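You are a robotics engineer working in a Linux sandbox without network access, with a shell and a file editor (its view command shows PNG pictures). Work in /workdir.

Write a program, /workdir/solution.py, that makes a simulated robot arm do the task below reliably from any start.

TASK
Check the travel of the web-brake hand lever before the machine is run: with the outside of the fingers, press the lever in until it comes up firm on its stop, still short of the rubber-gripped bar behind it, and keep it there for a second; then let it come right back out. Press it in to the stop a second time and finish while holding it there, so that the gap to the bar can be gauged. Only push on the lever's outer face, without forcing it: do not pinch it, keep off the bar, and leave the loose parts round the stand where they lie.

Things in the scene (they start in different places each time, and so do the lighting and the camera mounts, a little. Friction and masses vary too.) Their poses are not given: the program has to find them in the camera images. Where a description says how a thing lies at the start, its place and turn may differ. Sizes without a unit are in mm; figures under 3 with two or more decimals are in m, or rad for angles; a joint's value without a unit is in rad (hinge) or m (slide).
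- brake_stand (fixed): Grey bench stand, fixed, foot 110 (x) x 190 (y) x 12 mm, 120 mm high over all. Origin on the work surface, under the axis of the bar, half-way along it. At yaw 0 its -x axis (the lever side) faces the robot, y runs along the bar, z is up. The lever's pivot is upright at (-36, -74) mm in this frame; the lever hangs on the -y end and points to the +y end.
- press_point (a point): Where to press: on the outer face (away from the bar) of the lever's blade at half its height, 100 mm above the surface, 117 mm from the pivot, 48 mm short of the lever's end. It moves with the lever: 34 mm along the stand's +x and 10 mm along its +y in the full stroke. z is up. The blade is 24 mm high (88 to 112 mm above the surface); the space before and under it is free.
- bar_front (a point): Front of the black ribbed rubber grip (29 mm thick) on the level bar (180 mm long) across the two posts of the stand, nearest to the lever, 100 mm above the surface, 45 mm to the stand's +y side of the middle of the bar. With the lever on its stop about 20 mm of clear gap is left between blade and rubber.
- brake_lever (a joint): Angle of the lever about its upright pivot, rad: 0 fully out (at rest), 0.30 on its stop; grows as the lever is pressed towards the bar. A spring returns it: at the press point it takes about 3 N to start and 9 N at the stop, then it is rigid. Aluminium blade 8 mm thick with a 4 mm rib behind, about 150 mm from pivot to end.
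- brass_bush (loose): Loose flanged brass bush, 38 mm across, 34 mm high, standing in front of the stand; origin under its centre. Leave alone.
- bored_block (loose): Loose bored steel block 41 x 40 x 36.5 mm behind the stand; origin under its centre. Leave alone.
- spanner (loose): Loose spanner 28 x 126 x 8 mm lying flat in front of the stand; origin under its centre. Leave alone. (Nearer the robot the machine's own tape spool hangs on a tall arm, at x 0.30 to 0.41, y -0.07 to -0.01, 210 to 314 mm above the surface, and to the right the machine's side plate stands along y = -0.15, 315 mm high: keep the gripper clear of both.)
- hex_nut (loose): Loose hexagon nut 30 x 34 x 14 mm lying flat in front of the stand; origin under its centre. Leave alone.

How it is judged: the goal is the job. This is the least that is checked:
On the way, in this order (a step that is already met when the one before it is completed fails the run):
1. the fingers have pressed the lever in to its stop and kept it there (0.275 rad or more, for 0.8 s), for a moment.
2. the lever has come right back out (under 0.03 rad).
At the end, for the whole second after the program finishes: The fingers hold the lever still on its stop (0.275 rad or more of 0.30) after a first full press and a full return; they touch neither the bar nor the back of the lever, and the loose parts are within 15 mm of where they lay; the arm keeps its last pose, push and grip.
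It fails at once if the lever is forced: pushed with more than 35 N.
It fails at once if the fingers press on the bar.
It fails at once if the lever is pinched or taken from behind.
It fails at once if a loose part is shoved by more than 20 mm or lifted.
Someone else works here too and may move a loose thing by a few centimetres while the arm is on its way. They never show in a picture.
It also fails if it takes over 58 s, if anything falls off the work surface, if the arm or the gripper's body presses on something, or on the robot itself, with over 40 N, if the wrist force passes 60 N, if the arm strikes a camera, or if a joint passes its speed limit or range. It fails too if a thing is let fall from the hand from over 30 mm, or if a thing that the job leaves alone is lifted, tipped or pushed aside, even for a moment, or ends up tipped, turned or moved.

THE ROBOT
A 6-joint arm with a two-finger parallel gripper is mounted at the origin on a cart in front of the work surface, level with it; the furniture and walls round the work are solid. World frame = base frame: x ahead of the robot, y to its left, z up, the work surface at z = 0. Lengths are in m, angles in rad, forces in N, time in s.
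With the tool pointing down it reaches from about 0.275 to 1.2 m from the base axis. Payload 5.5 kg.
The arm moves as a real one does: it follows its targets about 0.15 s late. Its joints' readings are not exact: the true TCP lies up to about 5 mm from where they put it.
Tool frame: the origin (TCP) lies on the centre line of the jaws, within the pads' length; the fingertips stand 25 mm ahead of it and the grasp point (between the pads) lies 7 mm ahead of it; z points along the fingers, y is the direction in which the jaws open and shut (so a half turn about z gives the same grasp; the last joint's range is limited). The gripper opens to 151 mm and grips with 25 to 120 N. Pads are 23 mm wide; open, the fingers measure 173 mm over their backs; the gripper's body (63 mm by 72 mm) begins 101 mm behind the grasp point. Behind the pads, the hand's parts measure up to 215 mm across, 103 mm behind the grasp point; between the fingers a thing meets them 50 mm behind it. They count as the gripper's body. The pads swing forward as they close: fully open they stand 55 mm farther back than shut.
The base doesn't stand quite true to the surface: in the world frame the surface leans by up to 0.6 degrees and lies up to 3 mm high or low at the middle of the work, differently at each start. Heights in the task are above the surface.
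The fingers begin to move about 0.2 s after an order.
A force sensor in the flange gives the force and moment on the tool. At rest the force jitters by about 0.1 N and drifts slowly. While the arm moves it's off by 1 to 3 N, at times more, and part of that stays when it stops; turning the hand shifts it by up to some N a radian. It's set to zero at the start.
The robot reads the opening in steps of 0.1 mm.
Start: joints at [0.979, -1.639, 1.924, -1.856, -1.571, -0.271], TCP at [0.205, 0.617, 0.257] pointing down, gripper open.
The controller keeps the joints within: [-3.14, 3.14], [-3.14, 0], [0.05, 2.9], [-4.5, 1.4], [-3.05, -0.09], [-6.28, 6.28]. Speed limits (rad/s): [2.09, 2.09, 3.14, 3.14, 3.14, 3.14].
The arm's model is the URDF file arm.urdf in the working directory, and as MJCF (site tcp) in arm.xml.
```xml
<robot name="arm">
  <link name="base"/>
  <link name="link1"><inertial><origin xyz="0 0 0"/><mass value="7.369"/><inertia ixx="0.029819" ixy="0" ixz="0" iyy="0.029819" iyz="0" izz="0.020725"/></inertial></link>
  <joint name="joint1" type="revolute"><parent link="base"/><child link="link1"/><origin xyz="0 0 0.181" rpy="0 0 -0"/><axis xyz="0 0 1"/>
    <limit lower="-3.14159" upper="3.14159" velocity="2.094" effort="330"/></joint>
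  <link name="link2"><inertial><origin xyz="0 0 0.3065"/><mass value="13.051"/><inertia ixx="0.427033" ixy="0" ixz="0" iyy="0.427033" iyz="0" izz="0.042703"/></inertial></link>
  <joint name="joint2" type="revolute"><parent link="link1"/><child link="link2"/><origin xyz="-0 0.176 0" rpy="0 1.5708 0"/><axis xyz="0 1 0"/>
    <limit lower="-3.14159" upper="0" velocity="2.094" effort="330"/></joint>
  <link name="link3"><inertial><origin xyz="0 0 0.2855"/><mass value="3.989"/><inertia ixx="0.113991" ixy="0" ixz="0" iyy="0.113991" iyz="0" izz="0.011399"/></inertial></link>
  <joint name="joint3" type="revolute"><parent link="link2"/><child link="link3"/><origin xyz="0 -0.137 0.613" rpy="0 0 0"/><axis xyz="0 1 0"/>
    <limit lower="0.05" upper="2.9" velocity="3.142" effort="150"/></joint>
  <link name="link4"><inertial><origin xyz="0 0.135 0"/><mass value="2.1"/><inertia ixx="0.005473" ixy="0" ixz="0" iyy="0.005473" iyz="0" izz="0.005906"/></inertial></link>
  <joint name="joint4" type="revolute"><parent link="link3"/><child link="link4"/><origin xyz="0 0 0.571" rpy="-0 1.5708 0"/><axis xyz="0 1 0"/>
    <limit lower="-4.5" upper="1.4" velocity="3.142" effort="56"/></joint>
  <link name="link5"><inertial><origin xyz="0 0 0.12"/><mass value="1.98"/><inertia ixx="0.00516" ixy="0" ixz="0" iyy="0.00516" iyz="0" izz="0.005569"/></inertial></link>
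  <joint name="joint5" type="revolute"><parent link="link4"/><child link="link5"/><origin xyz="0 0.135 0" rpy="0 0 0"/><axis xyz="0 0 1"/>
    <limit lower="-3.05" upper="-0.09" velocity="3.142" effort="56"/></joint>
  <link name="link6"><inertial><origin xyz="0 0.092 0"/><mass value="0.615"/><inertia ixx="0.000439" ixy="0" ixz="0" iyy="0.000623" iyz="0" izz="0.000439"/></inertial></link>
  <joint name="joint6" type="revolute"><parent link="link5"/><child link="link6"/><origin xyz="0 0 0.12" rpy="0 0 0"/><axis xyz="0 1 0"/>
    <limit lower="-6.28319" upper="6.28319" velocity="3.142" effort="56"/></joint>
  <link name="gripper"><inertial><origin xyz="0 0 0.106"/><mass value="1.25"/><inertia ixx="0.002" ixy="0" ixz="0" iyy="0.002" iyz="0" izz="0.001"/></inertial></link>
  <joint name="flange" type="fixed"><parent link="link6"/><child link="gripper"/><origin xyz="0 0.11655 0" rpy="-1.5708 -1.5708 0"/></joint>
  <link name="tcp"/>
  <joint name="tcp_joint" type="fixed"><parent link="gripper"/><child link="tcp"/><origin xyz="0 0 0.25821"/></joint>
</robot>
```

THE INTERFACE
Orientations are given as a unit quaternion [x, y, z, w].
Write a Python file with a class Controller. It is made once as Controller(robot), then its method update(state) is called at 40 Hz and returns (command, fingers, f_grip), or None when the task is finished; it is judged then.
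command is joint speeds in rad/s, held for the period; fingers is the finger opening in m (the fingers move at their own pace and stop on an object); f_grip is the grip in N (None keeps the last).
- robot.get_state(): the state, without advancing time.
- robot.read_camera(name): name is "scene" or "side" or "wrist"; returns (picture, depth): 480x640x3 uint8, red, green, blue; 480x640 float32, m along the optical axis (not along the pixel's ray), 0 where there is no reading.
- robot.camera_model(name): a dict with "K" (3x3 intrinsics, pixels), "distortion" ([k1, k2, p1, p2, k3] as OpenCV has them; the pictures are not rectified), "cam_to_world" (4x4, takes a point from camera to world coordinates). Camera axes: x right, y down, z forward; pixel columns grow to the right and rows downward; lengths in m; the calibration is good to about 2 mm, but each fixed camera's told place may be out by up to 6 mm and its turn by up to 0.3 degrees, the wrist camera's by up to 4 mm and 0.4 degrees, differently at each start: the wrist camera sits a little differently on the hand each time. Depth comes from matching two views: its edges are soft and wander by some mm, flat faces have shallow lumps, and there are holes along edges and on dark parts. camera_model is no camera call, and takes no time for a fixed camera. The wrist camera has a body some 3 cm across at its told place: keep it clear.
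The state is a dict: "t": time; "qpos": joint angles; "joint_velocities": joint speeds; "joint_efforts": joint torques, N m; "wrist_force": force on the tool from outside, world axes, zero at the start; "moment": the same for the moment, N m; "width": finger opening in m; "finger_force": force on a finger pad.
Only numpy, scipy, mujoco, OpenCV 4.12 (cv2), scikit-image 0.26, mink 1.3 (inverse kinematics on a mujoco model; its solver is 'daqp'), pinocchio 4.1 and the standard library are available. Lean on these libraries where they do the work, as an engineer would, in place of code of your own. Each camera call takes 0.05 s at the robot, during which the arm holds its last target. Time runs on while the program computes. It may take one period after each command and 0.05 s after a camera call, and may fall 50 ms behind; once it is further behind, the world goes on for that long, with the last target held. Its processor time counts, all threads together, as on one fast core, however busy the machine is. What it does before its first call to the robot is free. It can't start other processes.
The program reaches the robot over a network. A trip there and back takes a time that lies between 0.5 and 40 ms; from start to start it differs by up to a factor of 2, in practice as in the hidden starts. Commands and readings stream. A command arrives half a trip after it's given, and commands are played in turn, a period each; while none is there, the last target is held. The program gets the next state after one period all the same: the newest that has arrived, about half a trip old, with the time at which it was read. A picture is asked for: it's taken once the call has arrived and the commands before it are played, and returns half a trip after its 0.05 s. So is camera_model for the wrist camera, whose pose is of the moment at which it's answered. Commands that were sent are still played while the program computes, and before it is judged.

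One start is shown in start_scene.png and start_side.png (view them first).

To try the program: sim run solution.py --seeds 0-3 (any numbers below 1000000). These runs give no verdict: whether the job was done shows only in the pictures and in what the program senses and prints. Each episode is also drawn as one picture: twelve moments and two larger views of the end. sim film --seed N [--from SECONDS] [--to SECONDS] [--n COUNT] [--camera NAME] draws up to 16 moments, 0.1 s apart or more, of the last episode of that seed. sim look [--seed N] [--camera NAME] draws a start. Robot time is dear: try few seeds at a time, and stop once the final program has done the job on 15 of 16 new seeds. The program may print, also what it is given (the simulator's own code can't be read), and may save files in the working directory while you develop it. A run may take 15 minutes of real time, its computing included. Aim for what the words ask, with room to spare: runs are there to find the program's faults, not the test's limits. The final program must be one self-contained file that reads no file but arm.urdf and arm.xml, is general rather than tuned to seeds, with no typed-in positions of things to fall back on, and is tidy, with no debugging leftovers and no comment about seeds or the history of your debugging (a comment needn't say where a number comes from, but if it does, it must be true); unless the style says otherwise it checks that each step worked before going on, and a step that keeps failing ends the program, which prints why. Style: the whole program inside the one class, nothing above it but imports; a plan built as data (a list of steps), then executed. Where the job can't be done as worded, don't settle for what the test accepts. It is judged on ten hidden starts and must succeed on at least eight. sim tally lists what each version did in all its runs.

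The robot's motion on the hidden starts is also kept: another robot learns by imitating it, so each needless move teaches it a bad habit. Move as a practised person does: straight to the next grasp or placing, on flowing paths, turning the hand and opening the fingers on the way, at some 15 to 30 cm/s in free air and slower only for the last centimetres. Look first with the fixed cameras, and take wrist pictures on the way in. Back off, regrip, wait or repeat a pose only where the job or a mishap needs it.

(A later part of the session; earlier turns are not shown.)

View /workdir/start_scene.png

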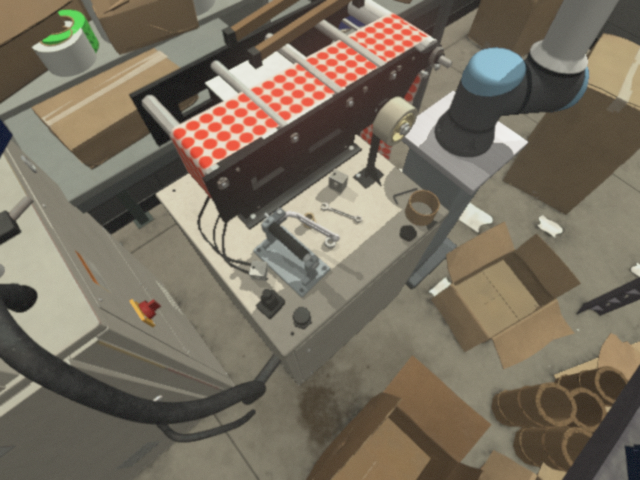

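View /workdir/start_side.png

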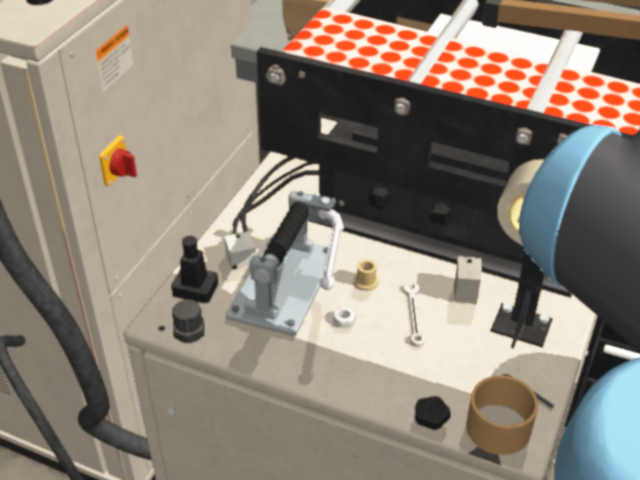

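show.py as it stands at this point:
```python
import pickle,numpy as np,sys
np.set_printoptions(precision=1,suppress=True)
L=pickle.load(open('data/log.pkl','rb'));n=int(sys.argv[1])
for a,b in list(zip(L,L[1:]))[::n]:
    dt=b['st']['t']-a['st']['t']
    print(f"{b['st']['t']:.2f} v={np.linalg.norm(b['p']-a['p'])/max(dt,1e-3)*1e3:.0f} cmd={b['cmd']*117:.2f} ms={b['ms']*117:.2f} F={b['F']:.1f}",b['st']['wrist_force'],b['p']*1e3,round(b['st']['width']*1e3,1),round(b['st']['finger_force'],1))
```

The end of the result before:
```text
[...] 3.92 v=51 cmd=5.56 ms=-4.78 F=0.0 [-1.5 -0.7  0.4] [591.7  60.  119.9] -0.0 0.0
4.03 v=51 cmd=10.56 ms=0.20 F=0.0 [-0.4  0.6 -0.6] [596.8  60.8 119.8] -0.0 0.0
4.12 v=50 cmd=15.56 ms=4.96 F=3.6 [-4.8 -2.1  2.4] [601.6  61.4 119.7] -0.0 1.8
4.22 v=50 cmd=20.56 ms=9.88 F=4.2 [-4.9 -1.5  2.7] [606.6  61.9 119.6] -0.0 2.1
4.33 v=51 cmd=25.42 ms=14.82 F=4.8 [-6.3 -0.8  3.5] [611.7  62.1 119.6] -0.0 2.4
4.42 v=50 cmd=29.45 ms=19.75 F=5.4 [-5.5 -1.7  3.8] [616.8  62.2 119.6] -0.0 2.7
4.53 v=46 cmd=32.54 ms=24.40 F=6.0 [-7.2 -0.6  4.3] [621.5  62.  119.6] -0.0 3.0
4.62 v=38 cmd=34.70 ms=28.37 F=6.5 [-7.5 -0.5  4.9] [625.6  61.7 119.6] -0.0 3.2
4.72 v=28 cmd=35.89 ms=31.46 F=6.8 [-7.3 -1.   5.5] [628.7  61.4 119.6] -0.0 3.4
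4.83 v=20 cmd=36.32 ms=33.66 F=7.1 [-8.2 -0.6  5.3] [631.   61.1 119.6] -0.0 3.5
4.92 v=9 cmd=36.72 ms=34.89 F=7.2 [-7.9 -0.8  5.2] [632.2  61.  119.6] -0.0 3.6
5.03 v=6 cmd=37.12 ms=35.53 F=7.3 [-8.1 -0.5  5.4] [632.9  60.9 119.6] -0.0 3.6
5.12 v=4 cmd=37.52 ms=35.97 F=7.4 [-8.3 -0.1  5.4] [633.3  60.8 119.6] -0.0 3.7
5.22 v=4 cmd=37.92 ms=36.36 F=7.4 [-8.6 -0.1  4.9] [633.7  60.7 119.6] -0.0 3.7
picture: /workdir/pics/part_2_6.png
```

```bash
cd /workdir; sed -i '/def wrist_cloud/,$d' tail.txt; cat solution.py tail.txt > dbg.py; python3 -m py_compile dbg.py && sim run dbg.py --seeds 6-7; sim film --seed 6 --from 2.6 --to 10 --n 12 --camera side
```

```text
seed 6: stopped at 6.81 s: the program stopped with an error, or used up its computing time (6.81 s, 0.08 s of it while the program computed)
  peaks (forces smoothed over 0.04 s; joint_speed as a share of its limit): {'wrist_N': 19.75, 'joint_speed': 0.3}
  printed:
    Traceback (most recent call last):
      File "/workdir/dbg.py", line 425, in update
        r=Base.update(s,st)
      File "/workdir/dbg.py", line 96, in update
        command = next(self.runner, None)
      File "/workdir/dbg.py", line 103, in execute
        fault = yield from step(**arguments)
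                ^^^^^^^^^^^^^^^^^^^^^^^^^^^^
      File "/workdir/dbg.py", line 200, in press
        angle = self.lever_angle()
      File "/workdir/dbg.py", line 416, in lever_angle
        fit, cover = self.refine(points, max(guesses, key=on_lever), free=5)
                     ~~~~~~~~~~~^^^^^^^^^^^^^^^^^^^^^^^^^^^^^^^^^^^^^^^^^^^^
    TypeError: Controller.refine() got an unexpected keyword argument 'free'
    cover 0.945
    cover 0.7391304347826086
    cover 0.97
seed 7: stopped at 6.50 s: the program stopped with an error, or used up its computing time (6.5 s, 0.07 s of it while the program computed)
  peaks (forces smoothed over 0.04 s; joint_speed as a share of its limit): {'wrist_N': 20.37, 'joint_speed': 0.28}
  printed:
    Traceback (most recent call last):
      File "/workdir/dbg.py", line 425, in update
        r=Base.update(s,st)
      File "/workdir/dbg.py", line 96, in update
        command = next(self.runner, None)
      File "/workdir/dbg.py", line 103, in execute
        fault = yield from step(**arguments)
                ^^^^^^^^^^^^^^^^^^^^^^^^^^^^
      File "/workdir/dbg.py", line 200, in press
        angle = self.lever_angle()
      File "/workdir/dbg.py", line 416, in lever_angle
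        fit, cover = self.refine(points, max(guesses, key=on_lever), free=5)
                     ~~~~~~~~~~~^^^^^^^^^^^^^^^^^^^^^^^^^^^^^^^^^^^^^^^^^^^^
    TypeError: Controller.refine() got an unexpected keyword argument 'free'
    cover 0.9416666666666667
    cover 0.7833333333333333
    cover 0.9816666666666667
seed 6 drawn, picture: /workdir/pics/film_19_6.png
seed 7 drawn, picture: /workdir/pics/film_19_7.png
2 run
picture: /workdir/pics/part_3_6.png
```

```bash
cd /workdir; sed -i 's/def refine(s,p,g)/def refine(s,p,g,**k)/; s/Base.refine(s,p,g)/Base.refine(s,p,g,**k)/' tail.txt; cat solution.py tail.txt > dbg.py; sim run dbg.py --seeds 6; python3 show.py 3 | cut -c1-90 | sed -n '1,3p;30,58p'; sim film --seed 6 --from 2.6 --to 10 --n 12 --camera side
```

```text
seed 6: ran (11.56 s, 0.08 s of it while the program computed)
  peaks (forces smoothed over 0.04 s; joint_speed as a share of its limit): {'wrist_N': 19.97, 'joint_speed': 0.3}
  printed:
    cover 0.945
    cover 0.7391304347826086
    cover 0.97
    cover 0.985
    On the stop: seen at 0.299 rad, felt travel 0.305 rad, push 14.8 N
    cover 0.9933333333333333
    Right out: seen at -0.017 rad
    cover 0.9833333333333333
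    On the stop: seen at 0.300 rad, felt travel 0.305 rad, push 17.0 N
    Done: the lever is held on its stop.
    [ 0.65491027 -0.01254482 -0.0017648  -0.12152139  0.        ] [ 0.65369565 -0.01712281  0.00797251 -0.16302475  0.        ] 0.0014015603235370472 [-0.09395019 -0.33468654  1.28345172] spring 8.779395612655208 Fend [-17.4   2.9   9.2]
seed 6 drawn, picture: /workdir/pics/film_20_6.png
1 run
0.31 v=0 cmd=nan ms=nan F=nan [-0. -0. -0.] [205.  616.9 257. ] 150.8 0.0
0.38 v=1 cmd=nan ms=nan F=nan [ 0.   0.1 -0.1] [205.  616.8 257. ] 150.8 0.0
0.46 v=7 cmd=nan ms=nan F=nan [-0.   0.5 -0.1] [205.1 616.6 257. ] 150.8 0.0
2.48 v=280 cmd=nan ms=nan F=nan [-1.8 -0.2  1.2] [421.2 187.5 209.7] 0.0 0.0
2.56 v=280 cmd=nan ms=nan F=nan [-1.5 -0.   0.6] [430.8 169.2 206.5] 0.0 0.0
2.63 v=277 cmd=nan ms=nan F=nan [-1.6  0.6  1.1] [440.4 151.  203. ] 0.0 0.0
2.71 v=269 cmd=nan ms=nan F=nan [-1.9  0.5 -0.4] [449.9 133.3 199.2] 0.0 0.0
2.78 v=257 cmd=nan ms=nan F=nan [-1.9 -0.9  0. ] [459.  116.5 195.1] -0.0 0.0
2.86 v=244 cmd=nan ms=nan F=nan [-2.   0.4  0.3] [467.8 100.7 190.6] -0.0 0.0
2.93 v=230 cmd=nan ms=nan F=nan [-2.   0.1 -0.2] [476.3  86.1 185.7] 0.0 0.0
3.01 v=217 cmd=nan ms=nan F=nan [-2.5  0.5  0. ] [484.5  72.7 180.2] 0.0 0.0
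3.08 v=203 cmd=nan ms=nan F=nan [-1.5  0.4  0.2] [492.3  60.6 174.2] -0.0 0.0
3.25 v=101 cmd=nan ms=nan F=nan [-1.3 -0.5 -0.7] [506.2  41.5 160.6] 0.0 0.0
3.33 v=96 cmd=nan ms=nan F=nan [-2.7  1.   1.2] [509.8  37.4 157. ] -0.0 0.0
3.40 v=119 cmd=nan ms=nan F=nan [-2.8  0.8  0.7] [514.9  32.8 151.9] -0.0 0.0
3.48 v=121 cmd=nan ms=nan F=nan [-2.5  0.3  0.9] [520.5  28.5 146.1] 0.0 0.0
3.55 v=114 cmd=nan ms=nan F=nan [-1.9 -0.7 -0.4] [526.3  25.2 140.4] -0.0 0.0
3.62 v=103 cmd=nan ms=nan F=nan [-2.6 -0.4  0.3] [531.9  23.1 135.2] 0.0 0.0
3.70 v=94 cmd=nan ms=nan F=nan [-2.5  0.4 -0.3] [537.4  22.1 130.5] -0.0 0.0
3.77 v=84 cmd=nan ms=nan F=nan [-2.2 -0.4 -0. ] [542.6  22.  126.6] 0.0 0.0
3.85 v=74 cmd=-5.69 ms=-16.30 F=0.0 [-2.3  0.3 -1.2] [547.6  22.6 123.8] 0.0 0.0
3.92 v=57 cmd=-1.94 ms=-12.13 F=0.0 [-1.5  0.8 -0.8] [551.9  23.7 122.1] 0.0 0.0
4.00 v=50 cmd=1.81 ms=-8.47 F=0.0 [-2.4  0.3  0.1] [555.5  24.9 121.4] 0.0 0.0
4.08 v=51 cmd=5.56 ms=-4.78 F=0.0 [-2.2  0.1  0.5] [559.1  26.3 121.1] 0.0 0.0
4.15 v=51 cmd=9.31 ms=-1.04 F=0.0 [-1.5 -0.1 -0.2] [562.6  27.7 121. ] 0.0 0.0
4.22 v=50 cmd=13.06 ms=2.50 F=3.7 [-4.9 -0.8  3.6] [566.1  28.9 121. ] -0.0 1.9
4.30 v=51 cmd=16.81 ms=6.24 F=4.4 [-6.1 -0.1  4.1] [569.7  30.2 121. ] -0.0 2.2
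4.38 v=51 cmd=20.56 ms=9.95 F=5.0 [-6.2  0.6  3.9] [573.3  31.3 120.9] -0.0 2.5
4.45 v=50 cmd=24.18 ms=13.64 F=5.6 [-6.7  0.7  4.1] [577.   32.3 120.9] -0.0 2.8
4.53 v=50 cmd=27.29 ms=17.34 F=6.2 [-7.9  0.1  5.3] [580.7  33.2 120.9] -0.0 3.1
4.60 v=49 cmd=29.88 ms=20.95 F=6.8 [-8.4  0.3  5.5] [584.3  34.  120.9] -0.0 3.4
4.67 v=44 cmd=31.95 ms=24.28 F=7.3 [-8.1  1.2  5.8] [587.7  34.6 120.9] -0.0 3.7
picture: /workdir/pics/part_4_6.png
```

View /workdir/pics/part_4_6.png

```bash
cd /workdir; cat solution.py; awk 'length>100' solution.py
```

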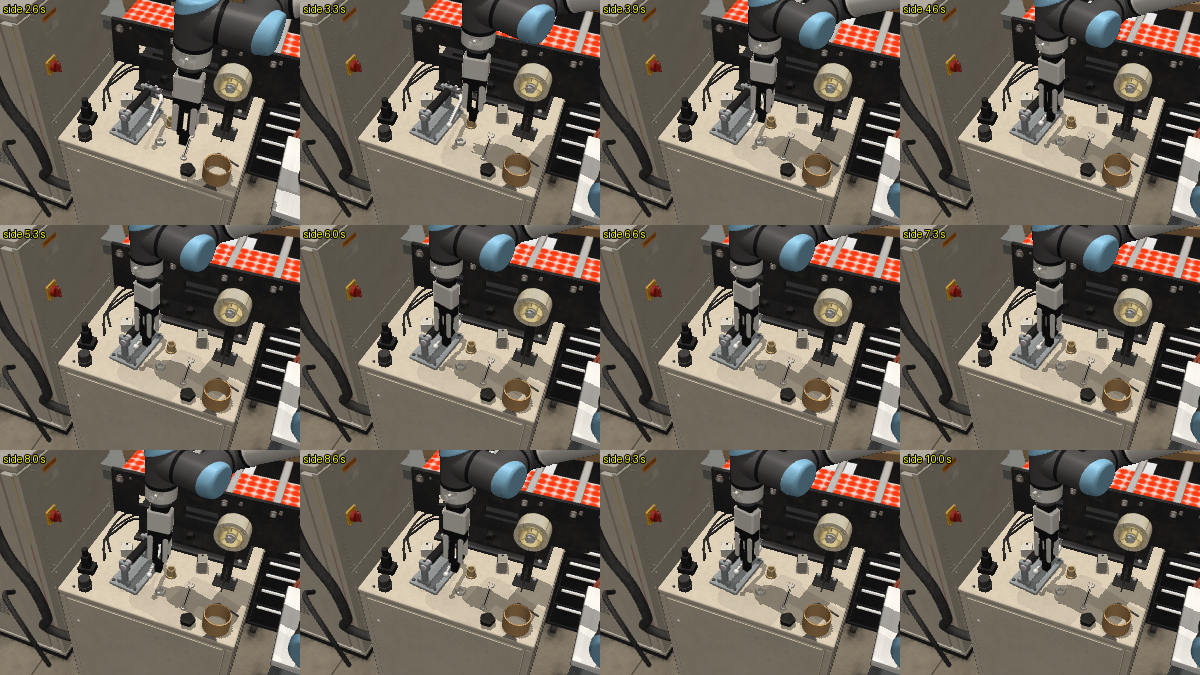

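```text
import cv2
import mink
import mujoco
import numpy as np
from scipy.interpolate import BPoly, CubicHermiteSpline
from scipy.optimize import least_squares
from scipy.spatial.transform import Rotation


class Controller:
    """Presses the web-brake lever to its stop twice with the back of the shut fingers.

    The stand is found by fitting its shape to depth pictures. The hand points down and
    swings about the lever's pivot, so its place in the stroke is one number: the lever
    angle at which the finger would lie on the blade ("swing", negative in front of it).
    A "fit" is the array [x, y, z, yaw, lever angle] of the stand.
    """

    DT = 0.025
    TRIES = 3

    # The stand in its own frame, lever at rest
    PIVOT = np.array([-0.036, -0.074, 0.100])
    PRESS_POINT = np.array([-0.0854, 0.032, 0.100])
    RADIUS = 0.117
    BLADE_YAW = 0.183
    STOP = 0.30
    # Rounded boxes: centre, half sizes of the core, yaw, radius of the rounding
    STAND_SHAPE = [
        ((0.0, 0.0, 0.100), (0.0, 0.066, 0.0), 0.0, 0.0145),        # bar
        ((0.0, 0.074, 0.100), (0.012, 0.003, 0.015), 0.0, 0.005),   # post head, free end
        ((0.0, -0.074, 0.100), (0.012, 0.003, 0.015), 0.0, 0.005),  # post head, pivot end
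        ((-0.028, -0.074, 0.100), (0.016, 0.007, 0.015), 0.0, 0.002),  # pivot bracket
    ]
    LEVER_SHAPE = [
        ((-0.0765, 0.008, 0.100), (0.001, 0.055, 0.008), BLADE_YAW, 0.004),  # blade
        ((-0.0885, 0.069, 0.100), (0.0, 0.0, 0.0), 0.0, 0.0095),             # ball end
        ((-0.056, -0.058, 0.100), (0.001, 0.013, 0.007), 0.75, 0.004),       # crank
    ]

    # The hand
    FINGER_BACK = 0.011     # centre line to the back of a shut finger
    TCP_RISE = 0.013        # TCP above the press point: the tips reach the blade's lower edge
    GRIP = 40.0

    # Motion and force
    TRAVEL_SPEED = 0.28
    TRAVEL_ACCEL = 0.5
    STROKE_SPEED = 0.05
    BRAKING = 0.18
    CREEP_SPEED = 0.004
    CREEP_LENGTH = 0.0005   # the target is down to a creep this far before the expected stop
    LOOK_DISTANCE = 0.07    # path left when the wrist picture is taken
    STANDOFF = 0.07         # swing in front of the fitted blade at which the reach ends
    LIFT_OFF = 0.04         # swing in front of the felt blade at which the lever is free
    STOP_DOUBT = 0.05       # how far from its expected swing the stop may be felt
    TOUCH_FORCE = 1.0
    FIRM_FORCE = 12.5       # well over what the spring gives
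    HOLD_FORCE = 16.0
    MAX_FORCE = 28.0
    PUSH_GAIN = 0.00015     # m/s per N short of the holding force
    DRAG_GAIN = 0.00005     # m/s per N of friction along the blade's face

    def __init__(self, robot):
        self.robot = robot
        model = mujoco.MjModel.from_xml_path("arm.xml")
        self.target = mink.Configuration(model)
        self.probe = mink.Configuration(model)
        self.task = mink.FrameTask("tcp", "site", position_cost=1.0, orientation_cost=0.5)
        speeds = {f"joint{i}": 1.5 for i in range(1, 7)}
        self.limits = [mink.ConfigurationLimit(model), mink.VelocityLimit(model, speeds)]
        self.rng = np.random.default_rng(0)
        self.state = None
        self.fit = None
        self.wrist = None
        self.swing = None
        self.speed = 0.0
        self.home = None            # swing at which the finger first touched the lever
        self.stop = None            # swing at which it came up firm
        self.relief = np.zeros(3)   # how far the hand has given way to friction
        self.plan = [
            ("find the stand", self.find_stand, {}),
            ("reach to the lever", self.reach, {}),
            ("first press", self.press, {"hold": 1.1}),
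            ("let the lever out", self.release, {}),
            ("second press", self.press, {"hold": 0.4}),
        ]
        self.runner = self.execute()

    # ---------------------------------------------------------------- execution

    def update(self, state):
        if self.state is None:
            self.target.update(state["qpos"])
        self.state = state
        command = next(self.runner, None)
        return None if command is None else (command, 0.0, self.GRIP)

    def execute(self):
        """Runs the plan. A step yields joint speeds and returns what went wrong, if anything."""
        for name, step, arguments in self.plan:
            for _ in range(self.TRIES):
                fault = yield from step(**arguments)
                if fault is None:
                    break
                print(f"{name}: {fault}")
                yield from self.back_off()
            else:
                print(f"Stopped: '{name}' failed {self.TRIES} times, last because {fault}.")
                return
        print("Done: the lever is held on its stop.")

    # -------------------------------------------------------------------- steps

    def find_stand(self):
        """Locates the stand with the two fixed cameras."""
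        clouds = []
        for name, stride in (("scene", 1), ("side", 2)):
            lens = self.lens(self.robot.camera_model(name), stride)
            points = self.cloud(self.robot.read_camera(name)[1], lens, lens["pose"])
            clouds.append(self.level(points))
        if any(cloud is None for cloud in clouds):
            return "the work surface is not in view"
        guess = self.search(np.vstack(clouds))
        fits, covers = zip(*(self.refine(cloud, guess) for cloud in clouds))
        if max(covers) < 0.6:
            return f"nothing looks like the stand (match {max(covers):.2f})"
        self.fit = np.average(fits, axis=0, weights=covers)
        self.wrist = self.lens(self.robot.camera_model("wrist"), 3)
        self.wrist["mount"] = np.linalg.inv(self.tcp(self.state["qpos"])) @ self.wrist["pose"]
        yield np.zeros(6)

    def reach(self):
        """One curve to just in front of the blade, corrected by a wrist picture on the way.

        It comes in from above, which keeps the whole stand in view, and levels out at the end.
        """
        start, start_yaw = self.target_pose()
        goal, goal_yaw = self.hand_at(-self.STANDOFF)
        heading = self.hand_at(0.0)[0] - goal
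        heading /= np.linalg.norm(heading)
        span = min(np.linalg.norm(goal - start), 0.3)
        gate = goal + span * self.turn(self.fit[3]) @ [-0.2, 0.0, 0.3]
        corners = np.array([start, gate, gate, goal - 0.1 * span * heading, goal])
        path = BPoly(corners[:, None], [0, 1])(np.linspace(0, 1, 300))
        along = np.r_[0, np.cumsum(np.linalg.norm(np.diff(path, axis=0), axis=1))]

        left, speed, seen_at = along[-1], 0.0, None
        shift, turn = np.zeros(3), 0.0
        while left > 0:
            if seen_at is None and left < self.LOOK_DISTANCE:
                fit, cover = self.refine(self.wrist_cloud(), self.fit)
                if cover < 0.75:
                    return f"the wrist camera does not confirm the stand (match {cover:.2f})"
                self.fit, seen_at = fit, left
                point, yaw = self.hand_at(-self.STANDOFF)
                shift, turn = point - goal, yaw - goal_yaw
            braking = np.sqrt(self.STROKE_SPEED ** 2 + 2 * self.BRAKING * left)
            speed = min(speed + self.TRAVEL_ACCEL * self.DT, self.TRAVEL_SPEED, braking)
            left = max(left - speed * self.DT, 0.0)
            done = along[-1] - left
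            blend = 0.0 if seen_at is None else self.ease(1 - left / seen_at)
            point = np.array([np.interp(done, along, axis) for axis in path.T])
            yaw = start_yaw + (goal_yaw - start_yaw) * self.ease(done / along[-1])
            yield self.track(point + blend * shift, yaw + blend * turn)
            if np.linalg.norm(self.state["wrist_force"]) > self.FIRM_FORCE:
                return "the hand met something on the way"
        if self.state["width"] > 0.003:
            return "the fingers did not shut"
        self.swing, self.speed = -self.STANDOFF, speed

    def press(self, hold):
        """Swings the lever in, feels for the stop and stays on it for `hold` seconds."""
        while self.push() < self.FIRM_FORCE:
            if self.home is None and self.push() > self.TOUCH_FORCE:
                self.home = self.measured_swing()
            if self.home is None and self.measured_swing() > 2 * self.STOP_DOUBT:
                return "the finger did not meet the lever"
            expected = (self.home or 0.0) + self.STOP if self.stop is None else self.stop
            if self.swing > expected + self.STOP_DOUBT:
                return "no firm stop was felt"
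            if self.overloaded():
                return "the hand is caught on something"
            left = max((expected - self.swing) * self.RADIUS - self.CREEP_LENGTH, 0.0)
            braking = np.sqrt(self.CREEP_SPEED ** 2 + self.BRAKING * left)
            yield self.advance(min(self.speed + self.BRAKING * self.DT, self.STROKE_SPEED, braking))
        firm_at = self.measured_swing()
        if self.home is None or firm_at - self.home < self.STOP - self.STOP_DOUBT:
            return "the lever came up firm before its full travel"

        began = firm_since = self.state["t"]
        while self.state["t"] - firm_since < hold:
            if self.overloaded():
                return "the push on the stop grew too hard"
            if self.push() < self.FIRM_FORCE:
                firm_since = self.state["t"]
            if self.state["t"] - began > hold + 3:
                return "the push on the stop does not stay firm"
            yield self.advance(self.PUSH_GAIN * (self.HOLD_FORCE - self.push()))
        angle = self.lever_angle()
        if not angle >= 0.275:
            return f"the lever is not seen on its stop (angle {angle:.3f} rad)"
        self.stop = firm_at
        print(f"On the stop: seen at {angle:.3f} rad, felt travel {firm_at - self.home:.3f} rad, "
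              f"push {self.push():.1f} N")

    def release(self):
        """Follows the lever out until the finger is off it, and checks that it is right out."""
        yield from self.swing_to(self.home - self.LIFT_OFF)
        began = self.state["t"]
        clear = self.home - self.LIFT_OFF / 2
        while self.push() > self.TOUCH_FORCE or self.measured_swing() > clear:
            if self.state["t"] - began > 1.0:
                return "the finger has not come off the lever"
            yield np.zeros(6)
        angle = self.lever_angle()
        if not angle < 0.015:
            return f"the lever is not seen right out (angle {angle:.3f} rad)"
        print(f"Right out: seen at {angle:.3f} rad")

    def back_off(self):
        """After a fault: off the lever, or up and back if the hand was still on its way."""
        if self.swing is not None:
            yield from self.swing_to(min(self.home or 0.0, 0.0) - self.STANDOFF)
        elif self.fit is not None:
            start, yaw = self.target_pose()
            away = self.turn(yaw) @ [-0.03, 0.0, 0.03]
            for u in np.linspace(0, 1, 30):
                yield self.track(start + away * self.ease(u), yaw)

    # ------------------------------------------------------------------- motion

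    @staticmethod
    def ease(u):
        return u * u * (3 - 2 * u)

    @staticmethod
    def turn(yaw):
        return Rotation.from_euler("z", yaw).as_matrix()

    def tcp(self, q):
        self.probe.update(q)
        return self.probe.get_transform_frame_to_world("tcp", "site").as_matrix()

    def target_pose(self):
        pose = self.tcp(self.target.q)
        return pose[:3, 3], np.arctan2(pose[1, 1], pose[0, 1])

    def hand_at(self, swing):
        """TCP position and yaw of the push (the tool's y axis) at a place in the stroke."""
        yaw = self.fit[3]
        offset = self.turn(self.BLADE_YAW) @ [-self.FINGER_BACK, 0.0, self.TCP_RISE]
        local = self.PIVOT + self.turn(-swing) @ (self.PRESS_POINT + offset - self.PIVOT)
        return self.fit[:3] + self.turn(yaw) @ local, yaw + self.BLADE_YAW - swing

    def track(self, point, yaw):
        """Joint speeds that bring the arm's target to a pose with the fingers pointing down."""
        rotation = self.turn(yaw) @ np.array([[0, 1, 0], [1, 0, 0], [0, 0, -1]])
        self.task.set_target(
            mink.SE3.from_rotation_and_translation(mink.SO3.from_matrix(rotation), point))
        command = mink.solve_ik(self.target, [self.task], self.DT, "daqp", limits=self.limits)
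        self.target.integrate_inplace(command, self.DT)
        return command

    def advance(self, speed):
        """One period along the stroke at a speed of the press point.

        The arm flexes under the push and drags the finger over the blade, so the hand
        gives way to any force along the face.
        """
        self.speed = speed
        self.swing += speed * self.DT / self.RADIUS
        point, yaw = self.hand_at(self.swing)
        if self.push() > self.TOUCH_FORCE:
            normal = self.turn(yaw)[:, 0]
            force = self.state["wrist_force"]
            self.relief += self.DRAG_GAIN * self.DT * (force - (force @ normal) * normal)
        return self.track(point + self.relief, yaw)

    def swing_to(self, goal):
        start = self.swing
        duration = 0.3 + abs(goal - start) * self.RADIUS / self.STROKE_SPEED
        for u in np.linspace(0, 1, int(duration / self.DT))[1:]:
            step = start + (goal - start) * self.ease(u) - self.swing
            yield self.advance(step * self.RADIUS / self.DT)
        self.speed = 0.0

    def measured_swing(self):
        """Where the hand is in the stroke by its joint readings, which trail the target."""
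        pivot = self.fit[:3] + self.turn(self.fit[3]) @ self.PIVOT
        now = self.tcp(self.state["qpos"])[:3, 3] - pivot
        rest = self.hand_at(0.0)[0] - pivot
        return np.angle(complex(*rest[:2]) / complex(*now[:2]))

    def push(self):
        """Force on the blade. With one finger loaded, the pad reading shows half of it."""
        return 2 * self.state["finger_force"]

    def overloaded(self):
        return np.linalg.norm(self.state["wrist_force"]) > self.MAX_FORCE

    # --------------------------------------------------------------- perception

    @staticmethod
    def lens(model, stride):
        """Undistorted rays of every `stride`-th pixel, with the camera's pose."""
        pixels = np.stack(np.meshgrid(np.arange(0.0, 640, stride), np.arange(0.0, 480, stride)), -1)
        flat = cv2.undistortPoints(pixels.reshape(-1, 1, 2), model["K"], model["distortion"])
        rays = cv2.convertPointsToHomogeneous(flat).reshape(*pixels.shape[:2], 3)
        return {"rays": rays, "stride": stride, "pose": model["cam_to_world"]}

    @staticmethod
    def cloud(depth, lens, pose):
        """World points of a depth picture, without the smear across depth edges."""
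        step = lens["stride"]
        spread = cv2.morphologyEx(depth, cv2.MORPH_GRADIENT, np.ones((3, 3)))[::step, ::step]
        depth = depth[::step, ::step]
        keep = (depth > 0) & (spread < 0.025 * depth)
        return (lens["rays"][keep] * depth[keep, None]) @ pose[:3, :3].T + pose[:3, 3]

    def level(self, points):
        """Points within the arm's reach ahead, with z as height above the work surface."""
        points = points[(points[:, 0] > 0.275) & (points[:, 0] < 1.1) & (abs(points[:, 1]) < 0.5)]
        basis = np.c_[points[:, :2], np.ones(len(points))]
        height = points[:, 2]
        for band in (0.02, 0.006, 0.003):
            flat = abs(height) < band
            if flat.sum() < 500:
                return None
            height = points[:, 2] - basis @ np.linalg.lstsq(basis[flat], points[flat, 2])[0]
        return np.c_[points[:, :2], height]

    def distance(self, points, fit):
        """Signed distances of world points to the stand's fixed top and to its lever.

        No camera sees their undersides, so the shapes run straight down from mid-height.
        """
        local = (points - fit[:3]) @ self.turn(fit[3])
        local[:, 2] = np.maximum(local[:, 2], self.PIVOT[2])
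        swung = self.PIVOT + (local - self.PIVOT) @ self.turn(-fit[4])
        return self.to_shape(local, self.STAND_SHAPE), self.to_shape(swung, self.LEVER_SHAPE)

    def to_shape(self, points, boxes):
        distances = []
        for centre, half, yaw, radius in boxes:
            local = points - centre
            excess = abs(local @ self.turn(yaw) if yaw else local) - half
            outside = np.linalg.norm(np.maximum(excess, 0), axis=1)
            distances.append(outside + np.minimum(excess.max(axis=1), 0) - radius)
        return np.min(distances, axis=0)

    def search(self, points):
        """Rough fit: matches the stand's outline to a plan view of what is at the bar's height."""
        cell, half = 0.004, 30
        corner = points[:, :2].min(axis=0) - half * cell
        index = np.round((points[:, :2] - corner) / cell).astype(int)
        view = np.zeros(index.max(axis=0) + half + 1, np.float32)
        view[tuple(index[abs(points[:, 2] - 0.105) < 0.02].T)] = 1
        view[tuple(index[points[:, 2] > 0.14].T)] = 0
        grid = np.mgrid[-half:half + 1, -half:half + 1].reshape(2, -1).T * cell
        grid = np.c_[grid, np.full(len(grid), self.PIVOT[2])]
        outline = np.minimum(*self.distance(grid, np.zeros(5))).reshape(2 * half + 1, -1)
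        pattern = np.select([outline < 0.002, outline < 0.008, outline < 0.025], [1, 0, -0.5])
        matches = []
        for degrees in range(-80, 81, 5):
            spin = cv2.getRotationMatrix2D((half, half), degrees, 1)
            turned = cv2.warpAffine(pattern.astype(np.float32), spin, pattern.shape)
            _, score, _, place = cv2.minMaxLoc(cv2.matchTemplate(view, turned, cv2.TM_CCORR))
            matches.append((score, *(corner + (np.array(place[::-1]) + half) * cell), degrees))
        _, x, y, degrees = max(matches)
        return np.array([x, y, 0.0, np.radians(degrees), 0.0])

    def near_stand(self, points, fit, margin):
        points = points[abs(points[:, 2] - fit[2] - 0.107) < 0.028]
        points = points[np.minimum(*self.distance(points, fit)) < margin]
        return self.rng.permutation(points)[:600]

    def refine(self, points, guess, free=4):
        """Adjusts the first `free` numbers of a fit; also gives the share of points it explains."""
        points = self.near_stand(points, guess, 0.02)
        if len(points) < 100:
            return guess, 0.0
        leeway = np.array([0.025, 0.025, 0.018, 0.15, 0.1])

        def adjusted(change):
            return guess + leeway * np.pad(change, (0, 5 - free))

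        change = np.zeros(free)
        for loss in ("soft_l1", "cauchy"):
            result = least_squares(lambda c: np.minimum(*self.distance(points, adjusted(c))), change,
                                   bounds=(-1, 1), loss=loss, f_scale=0.002, ftol=1e-3, max_nfev=10)
            change = result.x
        return adjusted(change), np.mean(abs(result.fun) < 0.004)

    def wrist_cloud(self):
        """What the wrist camera sees, without the fingers, placed by the joints at the exposure."""
        before = self.state
        depth = self.robot.read_camera("wrist")[1]
        after = self.robot.get_state()
        joints = CubicHermiteSpline(
            [before["t"], after["t"]], [before["qpos"], after["qpos"]],
            [before["joint_velocities"], after["joint_velocities"]])
        hand = self.tcp(joints(max(after["t"] - 0.05, before["t"])))
        points = self.cloud(depth, self.wrist, self.wrist["mount"])
        fingers = (points[:, 2] < 0.03) & (abs(points[:, :2]) < [0.02, 0.017]).all(axis=1)
        return points[~fingers] @ hand[:3, :3].T + hand[:3, 3]

    def lever_angle(self):
        """The lever's angle against the bar in a wrist picture; nan if it is not in view."""
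        points = self.near_stand(self.wrist_cloud(), self.fit, 0.04)

        def on_lever(fit):
            return np.sum(abs(self.distance(points, fit)[1]) < 0.003)

        guesses = [np.r_[self.fit[:4], angle] for angle in np.linspace(0, self.STOP, 7)]
        fit, cover = self.refine(points, max(guesses, key=on_lever), free=5)
        return fit[4] if cover > 0.6 and on_lever(fit) >= 15 else np.nan
            result = least_squares(lambda c: np.minimum(*self.distance(points, adjusted(c))), change,
```

```bash
cd /workdir; python3 - <<'E'
s=open('solution.py').read()
for a,b in (('''        change = np.zeros(free)
''','''        def gaps(change):
            return np.minimum(*self.distance(points, adjusted(change)))

        change = np.zeros(free)
'''),('''least_squares(lambda c: np.minimum(*self.distance(points, adjusted(c))), change,
                                   bounds=(-1, 1), loss=loss, f_scale=0.002, ftol=1e-3, max_nfev=10)''','''least_squares(gaps, change, bounds=(-1, 1), loss=loss, f_scale=0.002,
                                   ftol=1e-3, max_nfev=10)'''),
('''fit, margin):
''','''fit, margin):
        """A sample of the points within `margin` of the stand's top and lever."""
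''')):
    assert s.count(a)==1,a
    s=s.replace(a,b)
open('solution.py','w').write(s)
E
python3 -m py_compile solution.py && sim run solution.py --seeds 100-107 | grep -v drawn
```

```text
seed 100: ran (11.25 s, 0.07 s of it while the program computed)
  peaks (forces smoothed over 0.04 s; joint_speed as a share of its limit): {'wrist_N': 19.36, 'joint_speed': 0.27}
  printed:
    On the stop: seen at 0.293 rad, felt travel 0.300 rad, push 14.9 N
    Right out: seen at -0.018 rad
    On the stop: seen at 0.297 rad, felt travel 0.300 rad, push 16.7 N
    Done: the lever is held on its stop.
seed 101: ran (11.5 s, 0.07 s of it while the program computed)
  peaks (forces smoothed over 0.04 s; joint_speed as a share of its limit): {'wrist_N': 21.08, 'joint_speed': 0.29}
  printed:
    On the stop: seen at 0.294 rad, felt travel 0.306 rad, push 14.6 N
    Right out: seen at -0.017 rad
    On the stop: seen at 0.298 rad, felt travel 0.306 rad, push 16.4 N
    Done: the lever is held on its stop.
seed 102: ran (11.23 s, 0.07 s of it while the program computed)
  peaks (forces smoothed over 0.04 s; joint_speed as a share of its limit): {'wrist_N': 20.38, 'joint_speed': 0.29}
  printed:
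    On the stop: seen at 0.301 rad, felt travel 0.304 rad, push 14.6 N
    Right out: seen at -0.013 rad
    On the stop: seen at 0.306 rad, felt travel 0.304 rad, push 16.7 N
    Done: the lever is held on its stop.
seed 103: ran (11.07 s, 0.08 s of it while the program computed)
  peaks (forces smoothed over 0.04 s; joint_speed as a share of its limit): {'wrist_N': 21.37, 'joint_speed': 0.3}
  printed:
    On the stop: seen at 0.297 rad, felt travel 0.292 rad, push 14.6 N
    Right out: seen at -0.014 rad
    On the stop: seen at 0.296 rad, felt travel 0.292 rad, push 16.5 N
    Done: the lever is held on its stop.
seed 104: ran (11.47 s, 0.07 s of it while the program computed)
  peaks (forces smoothed over 0.04 s; joint_speed as a share of its limit): {'wrist_N': 19.46, 'joint_speed': 0.28}
  printed:
    On the stop: seen at 0.302 rad, felt travel 0.306 rad, push 15.3 N
    Right out: seen at -0.010 rad
    On the stop: seen at 0.294 rad, felt travel 0.307 rad, push 16.8 N
    Done: the lever is held on its stop.
seed 105: ran (11.47 s, 0.05 s of it while the program computed)
  peaks (forces smoothed over 0.04 s; joint_speed as a share of its limit): {'wrist_N': 21.34, 'joint_speed': 0.28}
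  printed:
    On the stop: seen at 0.300 rad, felt travel 0.307 rad, push 14.8 N
    Right out: seen at -0.017 rad
    On the stop: seen at 0.302 rad, felt travel 0.304 rad, push 16.4 N
    Done: the lever is held on its stop.
seed 106: ran (11.18 s, 0.05 s of it while the program computed)
  peaks (forces smoothed over 0.04 s; joint_speed as a share of its limit): {'wrist_N': 20.52, 'joint_speed': 0.3}
  printed:
    On the stop: seen at 0.297 rad, felt travel 0.306 rad, push 14.4 N
    Right out: seen at -0.012 rad
    On the stop: seen at 0.301 rad, felt travel 0.306 rad, push 16.2 N
    Done: the lever is held on its stop.
seed 107: ran (11.62 s, 0.07 s of it while the program computed)
  peaks (forces smoothed over 0.04 s; joint_speed as a share of its limit): {'wrist_N': 20.08, 'joint_speed': 0.3}
  printed:
    On the stop: seen at 0.300 rad, felt travel 0.303 rad, push 15.0 N
    Right out: seen at -0.015 rad
    On the stop: seen at 0.299 rad, felt travel 0.303 rad, push 16.8 N
    Done: the lever is held on its stop.
8 run
```

```bash
cd /workdir; sim run solution.py --seeds 108-115; sim tally
```

```text
seed 108: ran (11.15 s, 0.08 s of it while the program computed)
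  peaks (forces smoothed over 0.04 s; joint_speed as a share of its limit): {'wrist_N': 21.24, 'joint_speed': 0.28}
  printed:
    On the stop: seen at 0.296 rad, felt travel 0.299 rad, push 14.6 N
    Right out: seen at -0.017 rad
    On the stop: seen at 0.302 rad, felt travel 0.299 rad, push 16.6 N
    Done: the lever is held on its stop.
seed 109: ran (11.41 s, 0.08 s of it while the program computed)
  peaks (forces smoothed over 0.04 s; joint_speed as a share of its limit): {'wrist_N': 21.16, 'joint_speed': 0.28}
  printed:
    On the stop: seen at 0.293 rad, felt travel 0.303 rad, push 14.8 N
    Right out: seen at -0.019 rad
    On the stop: seen at 0.296 rad, felt travel 0.301 rad, push 16.5 N
    Done: the lever is held on its stop.
seed 110: ran (11.22 s, 0.07 s of it while the program computed)
  peaks (forces smoothed over 0.04 s; joint_speed as a share of its limit): {'wrist_N': 21.07, 'joint_speed': 0.29}
  printed:
    On the stop: seen at 0.300 rad, felt travel 0.300 rad, push 14.7 N
    Right out: seen at -0.017 rad
    On the stop: seen at 0.305 rad, felt travel 0.301 rad, push 16.5 N
    Done: the lever is held on its stop.
seed 111: ran (11.37 s, 0.07 s of it while the program computed)
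  peaks (forces smoothed over 0.04 s; joint_speed as a share of its limit): {'wrist_N': 20.28, 'joint_speed': 0.31}
  printed:
    On the stop: seen at 0.294 rad, felt travel 0.300 rad, push 14.9 N
    Right out: seen at -0.020 rad
    On the stop: seen at 0.296 rad, felt travel 0.299 rad, push 16.4 N
    Done: the lever is held on its stop.
seed 112: ran (11.56 s, 0.06 s of it while the program computed)
  peaks (forces smoothed over 0.04 s; joint_speed as a share of its limit): {'wrist_N': 21.04, 'joint_speed': 0.28}
  printed:
    On the stop: seen at 0.292 rad, felt travel 0.313 rad, push 15.1 N
    Right out: seen at -0.016 rad
    On the stop: seen at 0.291 rad, felt travel 0.312 rad, push 16.6 N
    Done: the lever is held on its stop.
seed 113: ran (11.27 s, 0.05 s of it while the program computed)
  peaks (forces smoothed over 0.04 s; joint_speed as a share of its limit): {'wrist_N': 20.63, 'joint_speed': 0.32}
  printed:
    On the stop: seen at 0.302 rad, felt travel 0.307 rad, push 14.7 N
    Right out: seen at -0.018 rad
    On the stop: seen at 0.297 rad, felt travel 0.306 rad, push 16.6 N
    Done: the lever is held on its stop.
seed 114: ran (11.06 s, 0.06 s of it while the program computed)
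  peaks (forces smoothed over 0.04 s; joint_speed as a share of its limit): {'wrist_N': 21.32, 'joint_speed': 0.3}
  printed:
    On the stop: seen at 0.299 rad, felt travel 0.298 rad, push 14.6 N
    Right out: seen at -0.013 rad
    On the stop: seen at 0.291 rad, felt travel 0.298 rad, push 17.0 N
    Done: the lever is held on its stop.
seed 115: ran (11.93 s, 0.06 s of it while the program computed)
  peaks (forces smoothed over 0.04 s; joint_speed as a share of its limit): {'wrist_N': 19.41, 'joint_speed': 0.3}
  printed:
    On the stop: seen at 0.295 rad, felt travel 0.311 rad, push 14.6 N
    Right out: seen at -0.019 rad
    On the stop: seen at 0.296 rad, felt travel 0.313 rad, push 17.1 N
    Done: the lever is held on its stop.
seed 108 drawn, picture: /workdir/pics/film_36_108.png
seed 109 drawn, picture: /workdir/pics/film_36_109.png
seed 110 drawn, picture: /workdir/pics/film_36_110.png
seed 111 drawn, picture: /workdir/pics/film_36_111.png
seed 112 drawn, picture: /workdir/pics/film_36_112.png
seed 113 drawn, picture: /workdir/pics/film_36_113.png
seed 114 drawn, picture: /workdir/pics/film_36_114.png
seed 115 drawn, picture: /workdir/pics/film_36_115.png
8 run
version 1, cap.py: 4 runs, on seeds 0-3; peak wrist force 0 N, highest fall 0 mm, largest shift of a thing to be left alone 0 mm
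version 2, explore.py: 1 runs, on seeds 0; peak wrist force 1 N, highest fall 0 mm, largest shift of a thing to be left alone 0 mm
version 3, dbg.py: 1 runs, on seeds 0; peak wrist force 29 N, highest fall 0 mm, largest shift of a thing to be left alone 0 mm
version 4, dbg.py: 1 runs, on seeds 1; peak wrist force 18 N, highest fall 0 mm, largest shift of a thing to be left alone 0 mm
version 5, dbg.py: 6 runs, on seeds 2-7; peak wrist force 22 N, highest fall 0 mm, largest shift of a thing to be left alone 0 mm
version 6, dbg.py: 2 runs, on seeds 6-7; peak wrist force 21 N, highest fall 0 mm, largest shift of a thing to be left alone 0 mm
version 7, dbg.py: 2 runs, on seeds 6-7; peak wrist force 0 N, highest fall 0 mm, largest shift of a thing to be left alone 0 mm
version 8, dbg.py: 2 runs, on seeds 6-7; peak wrist force 20 N, highest fall 0 mm, largest shift of a thing to be left alone 0 mm
version 9, dbg.py: 1 runs, on seeds 6; peak wrist force 20 N, highest fall 0 mm, largest shift of a thing to be left alone 0 mm
version 10, solution.py as it stands: 16 runs, on seeds 100-115; peak wrist force 21 N, highest fall 0 mm, largest shift of a thing to be left alone 0 mm
```

View /workdir/pics/film_36_112.png

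```bash
cd /workdir; python3 - <<'E'
import cv2,glob,numpy as np
L=[cv2.imread(glob.glob(f'pics/film_*_{s}.png')[0])[780:1000,180:500] for s in range(100,116)]
cv2.imwrite('a.png',np.vstack([np.hstack(L[i:i+4]) for i in range(0,16,4)]))
E
```

View /workdir/a.png

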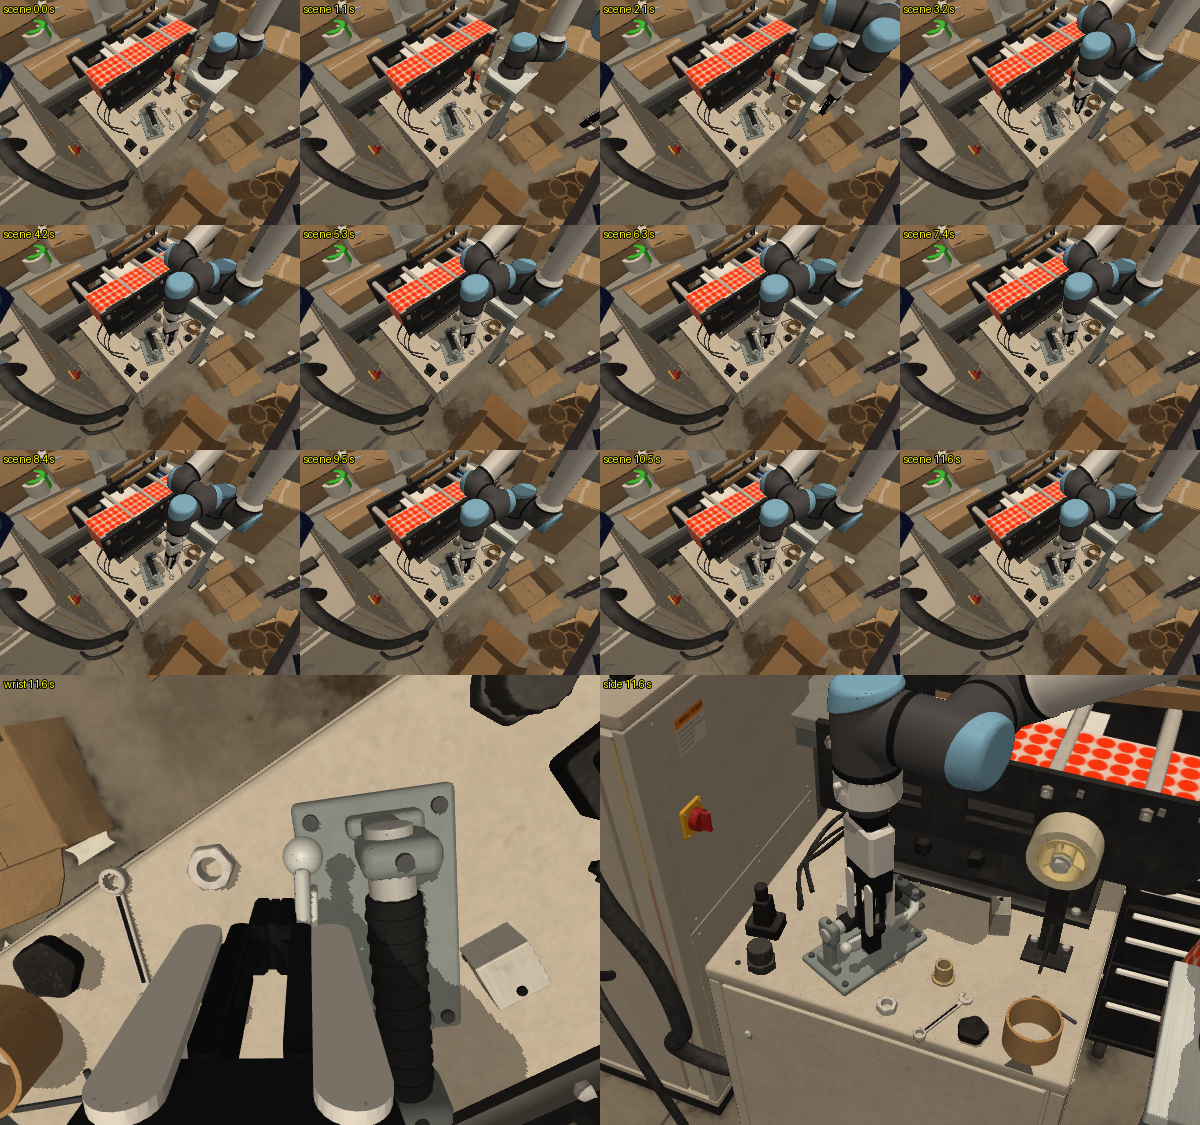

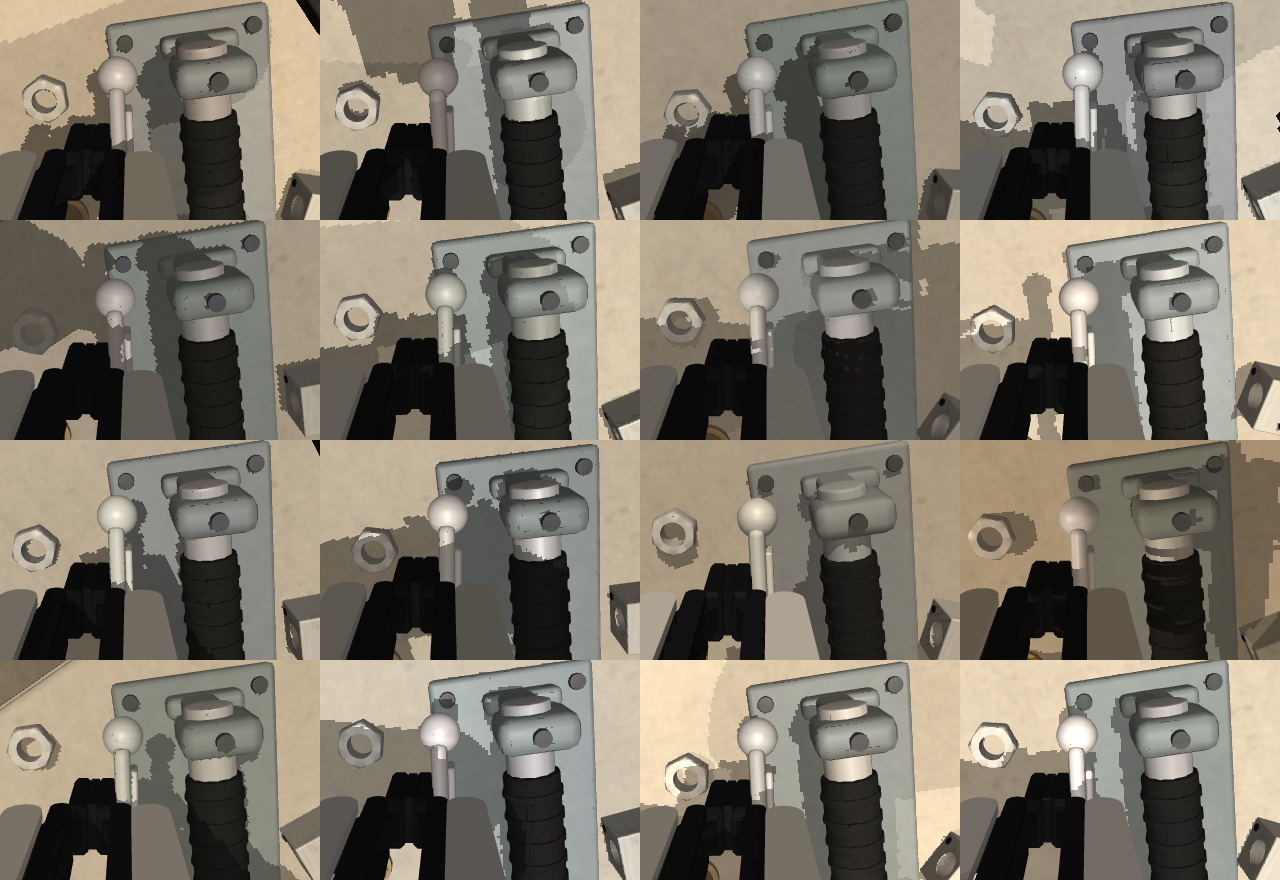

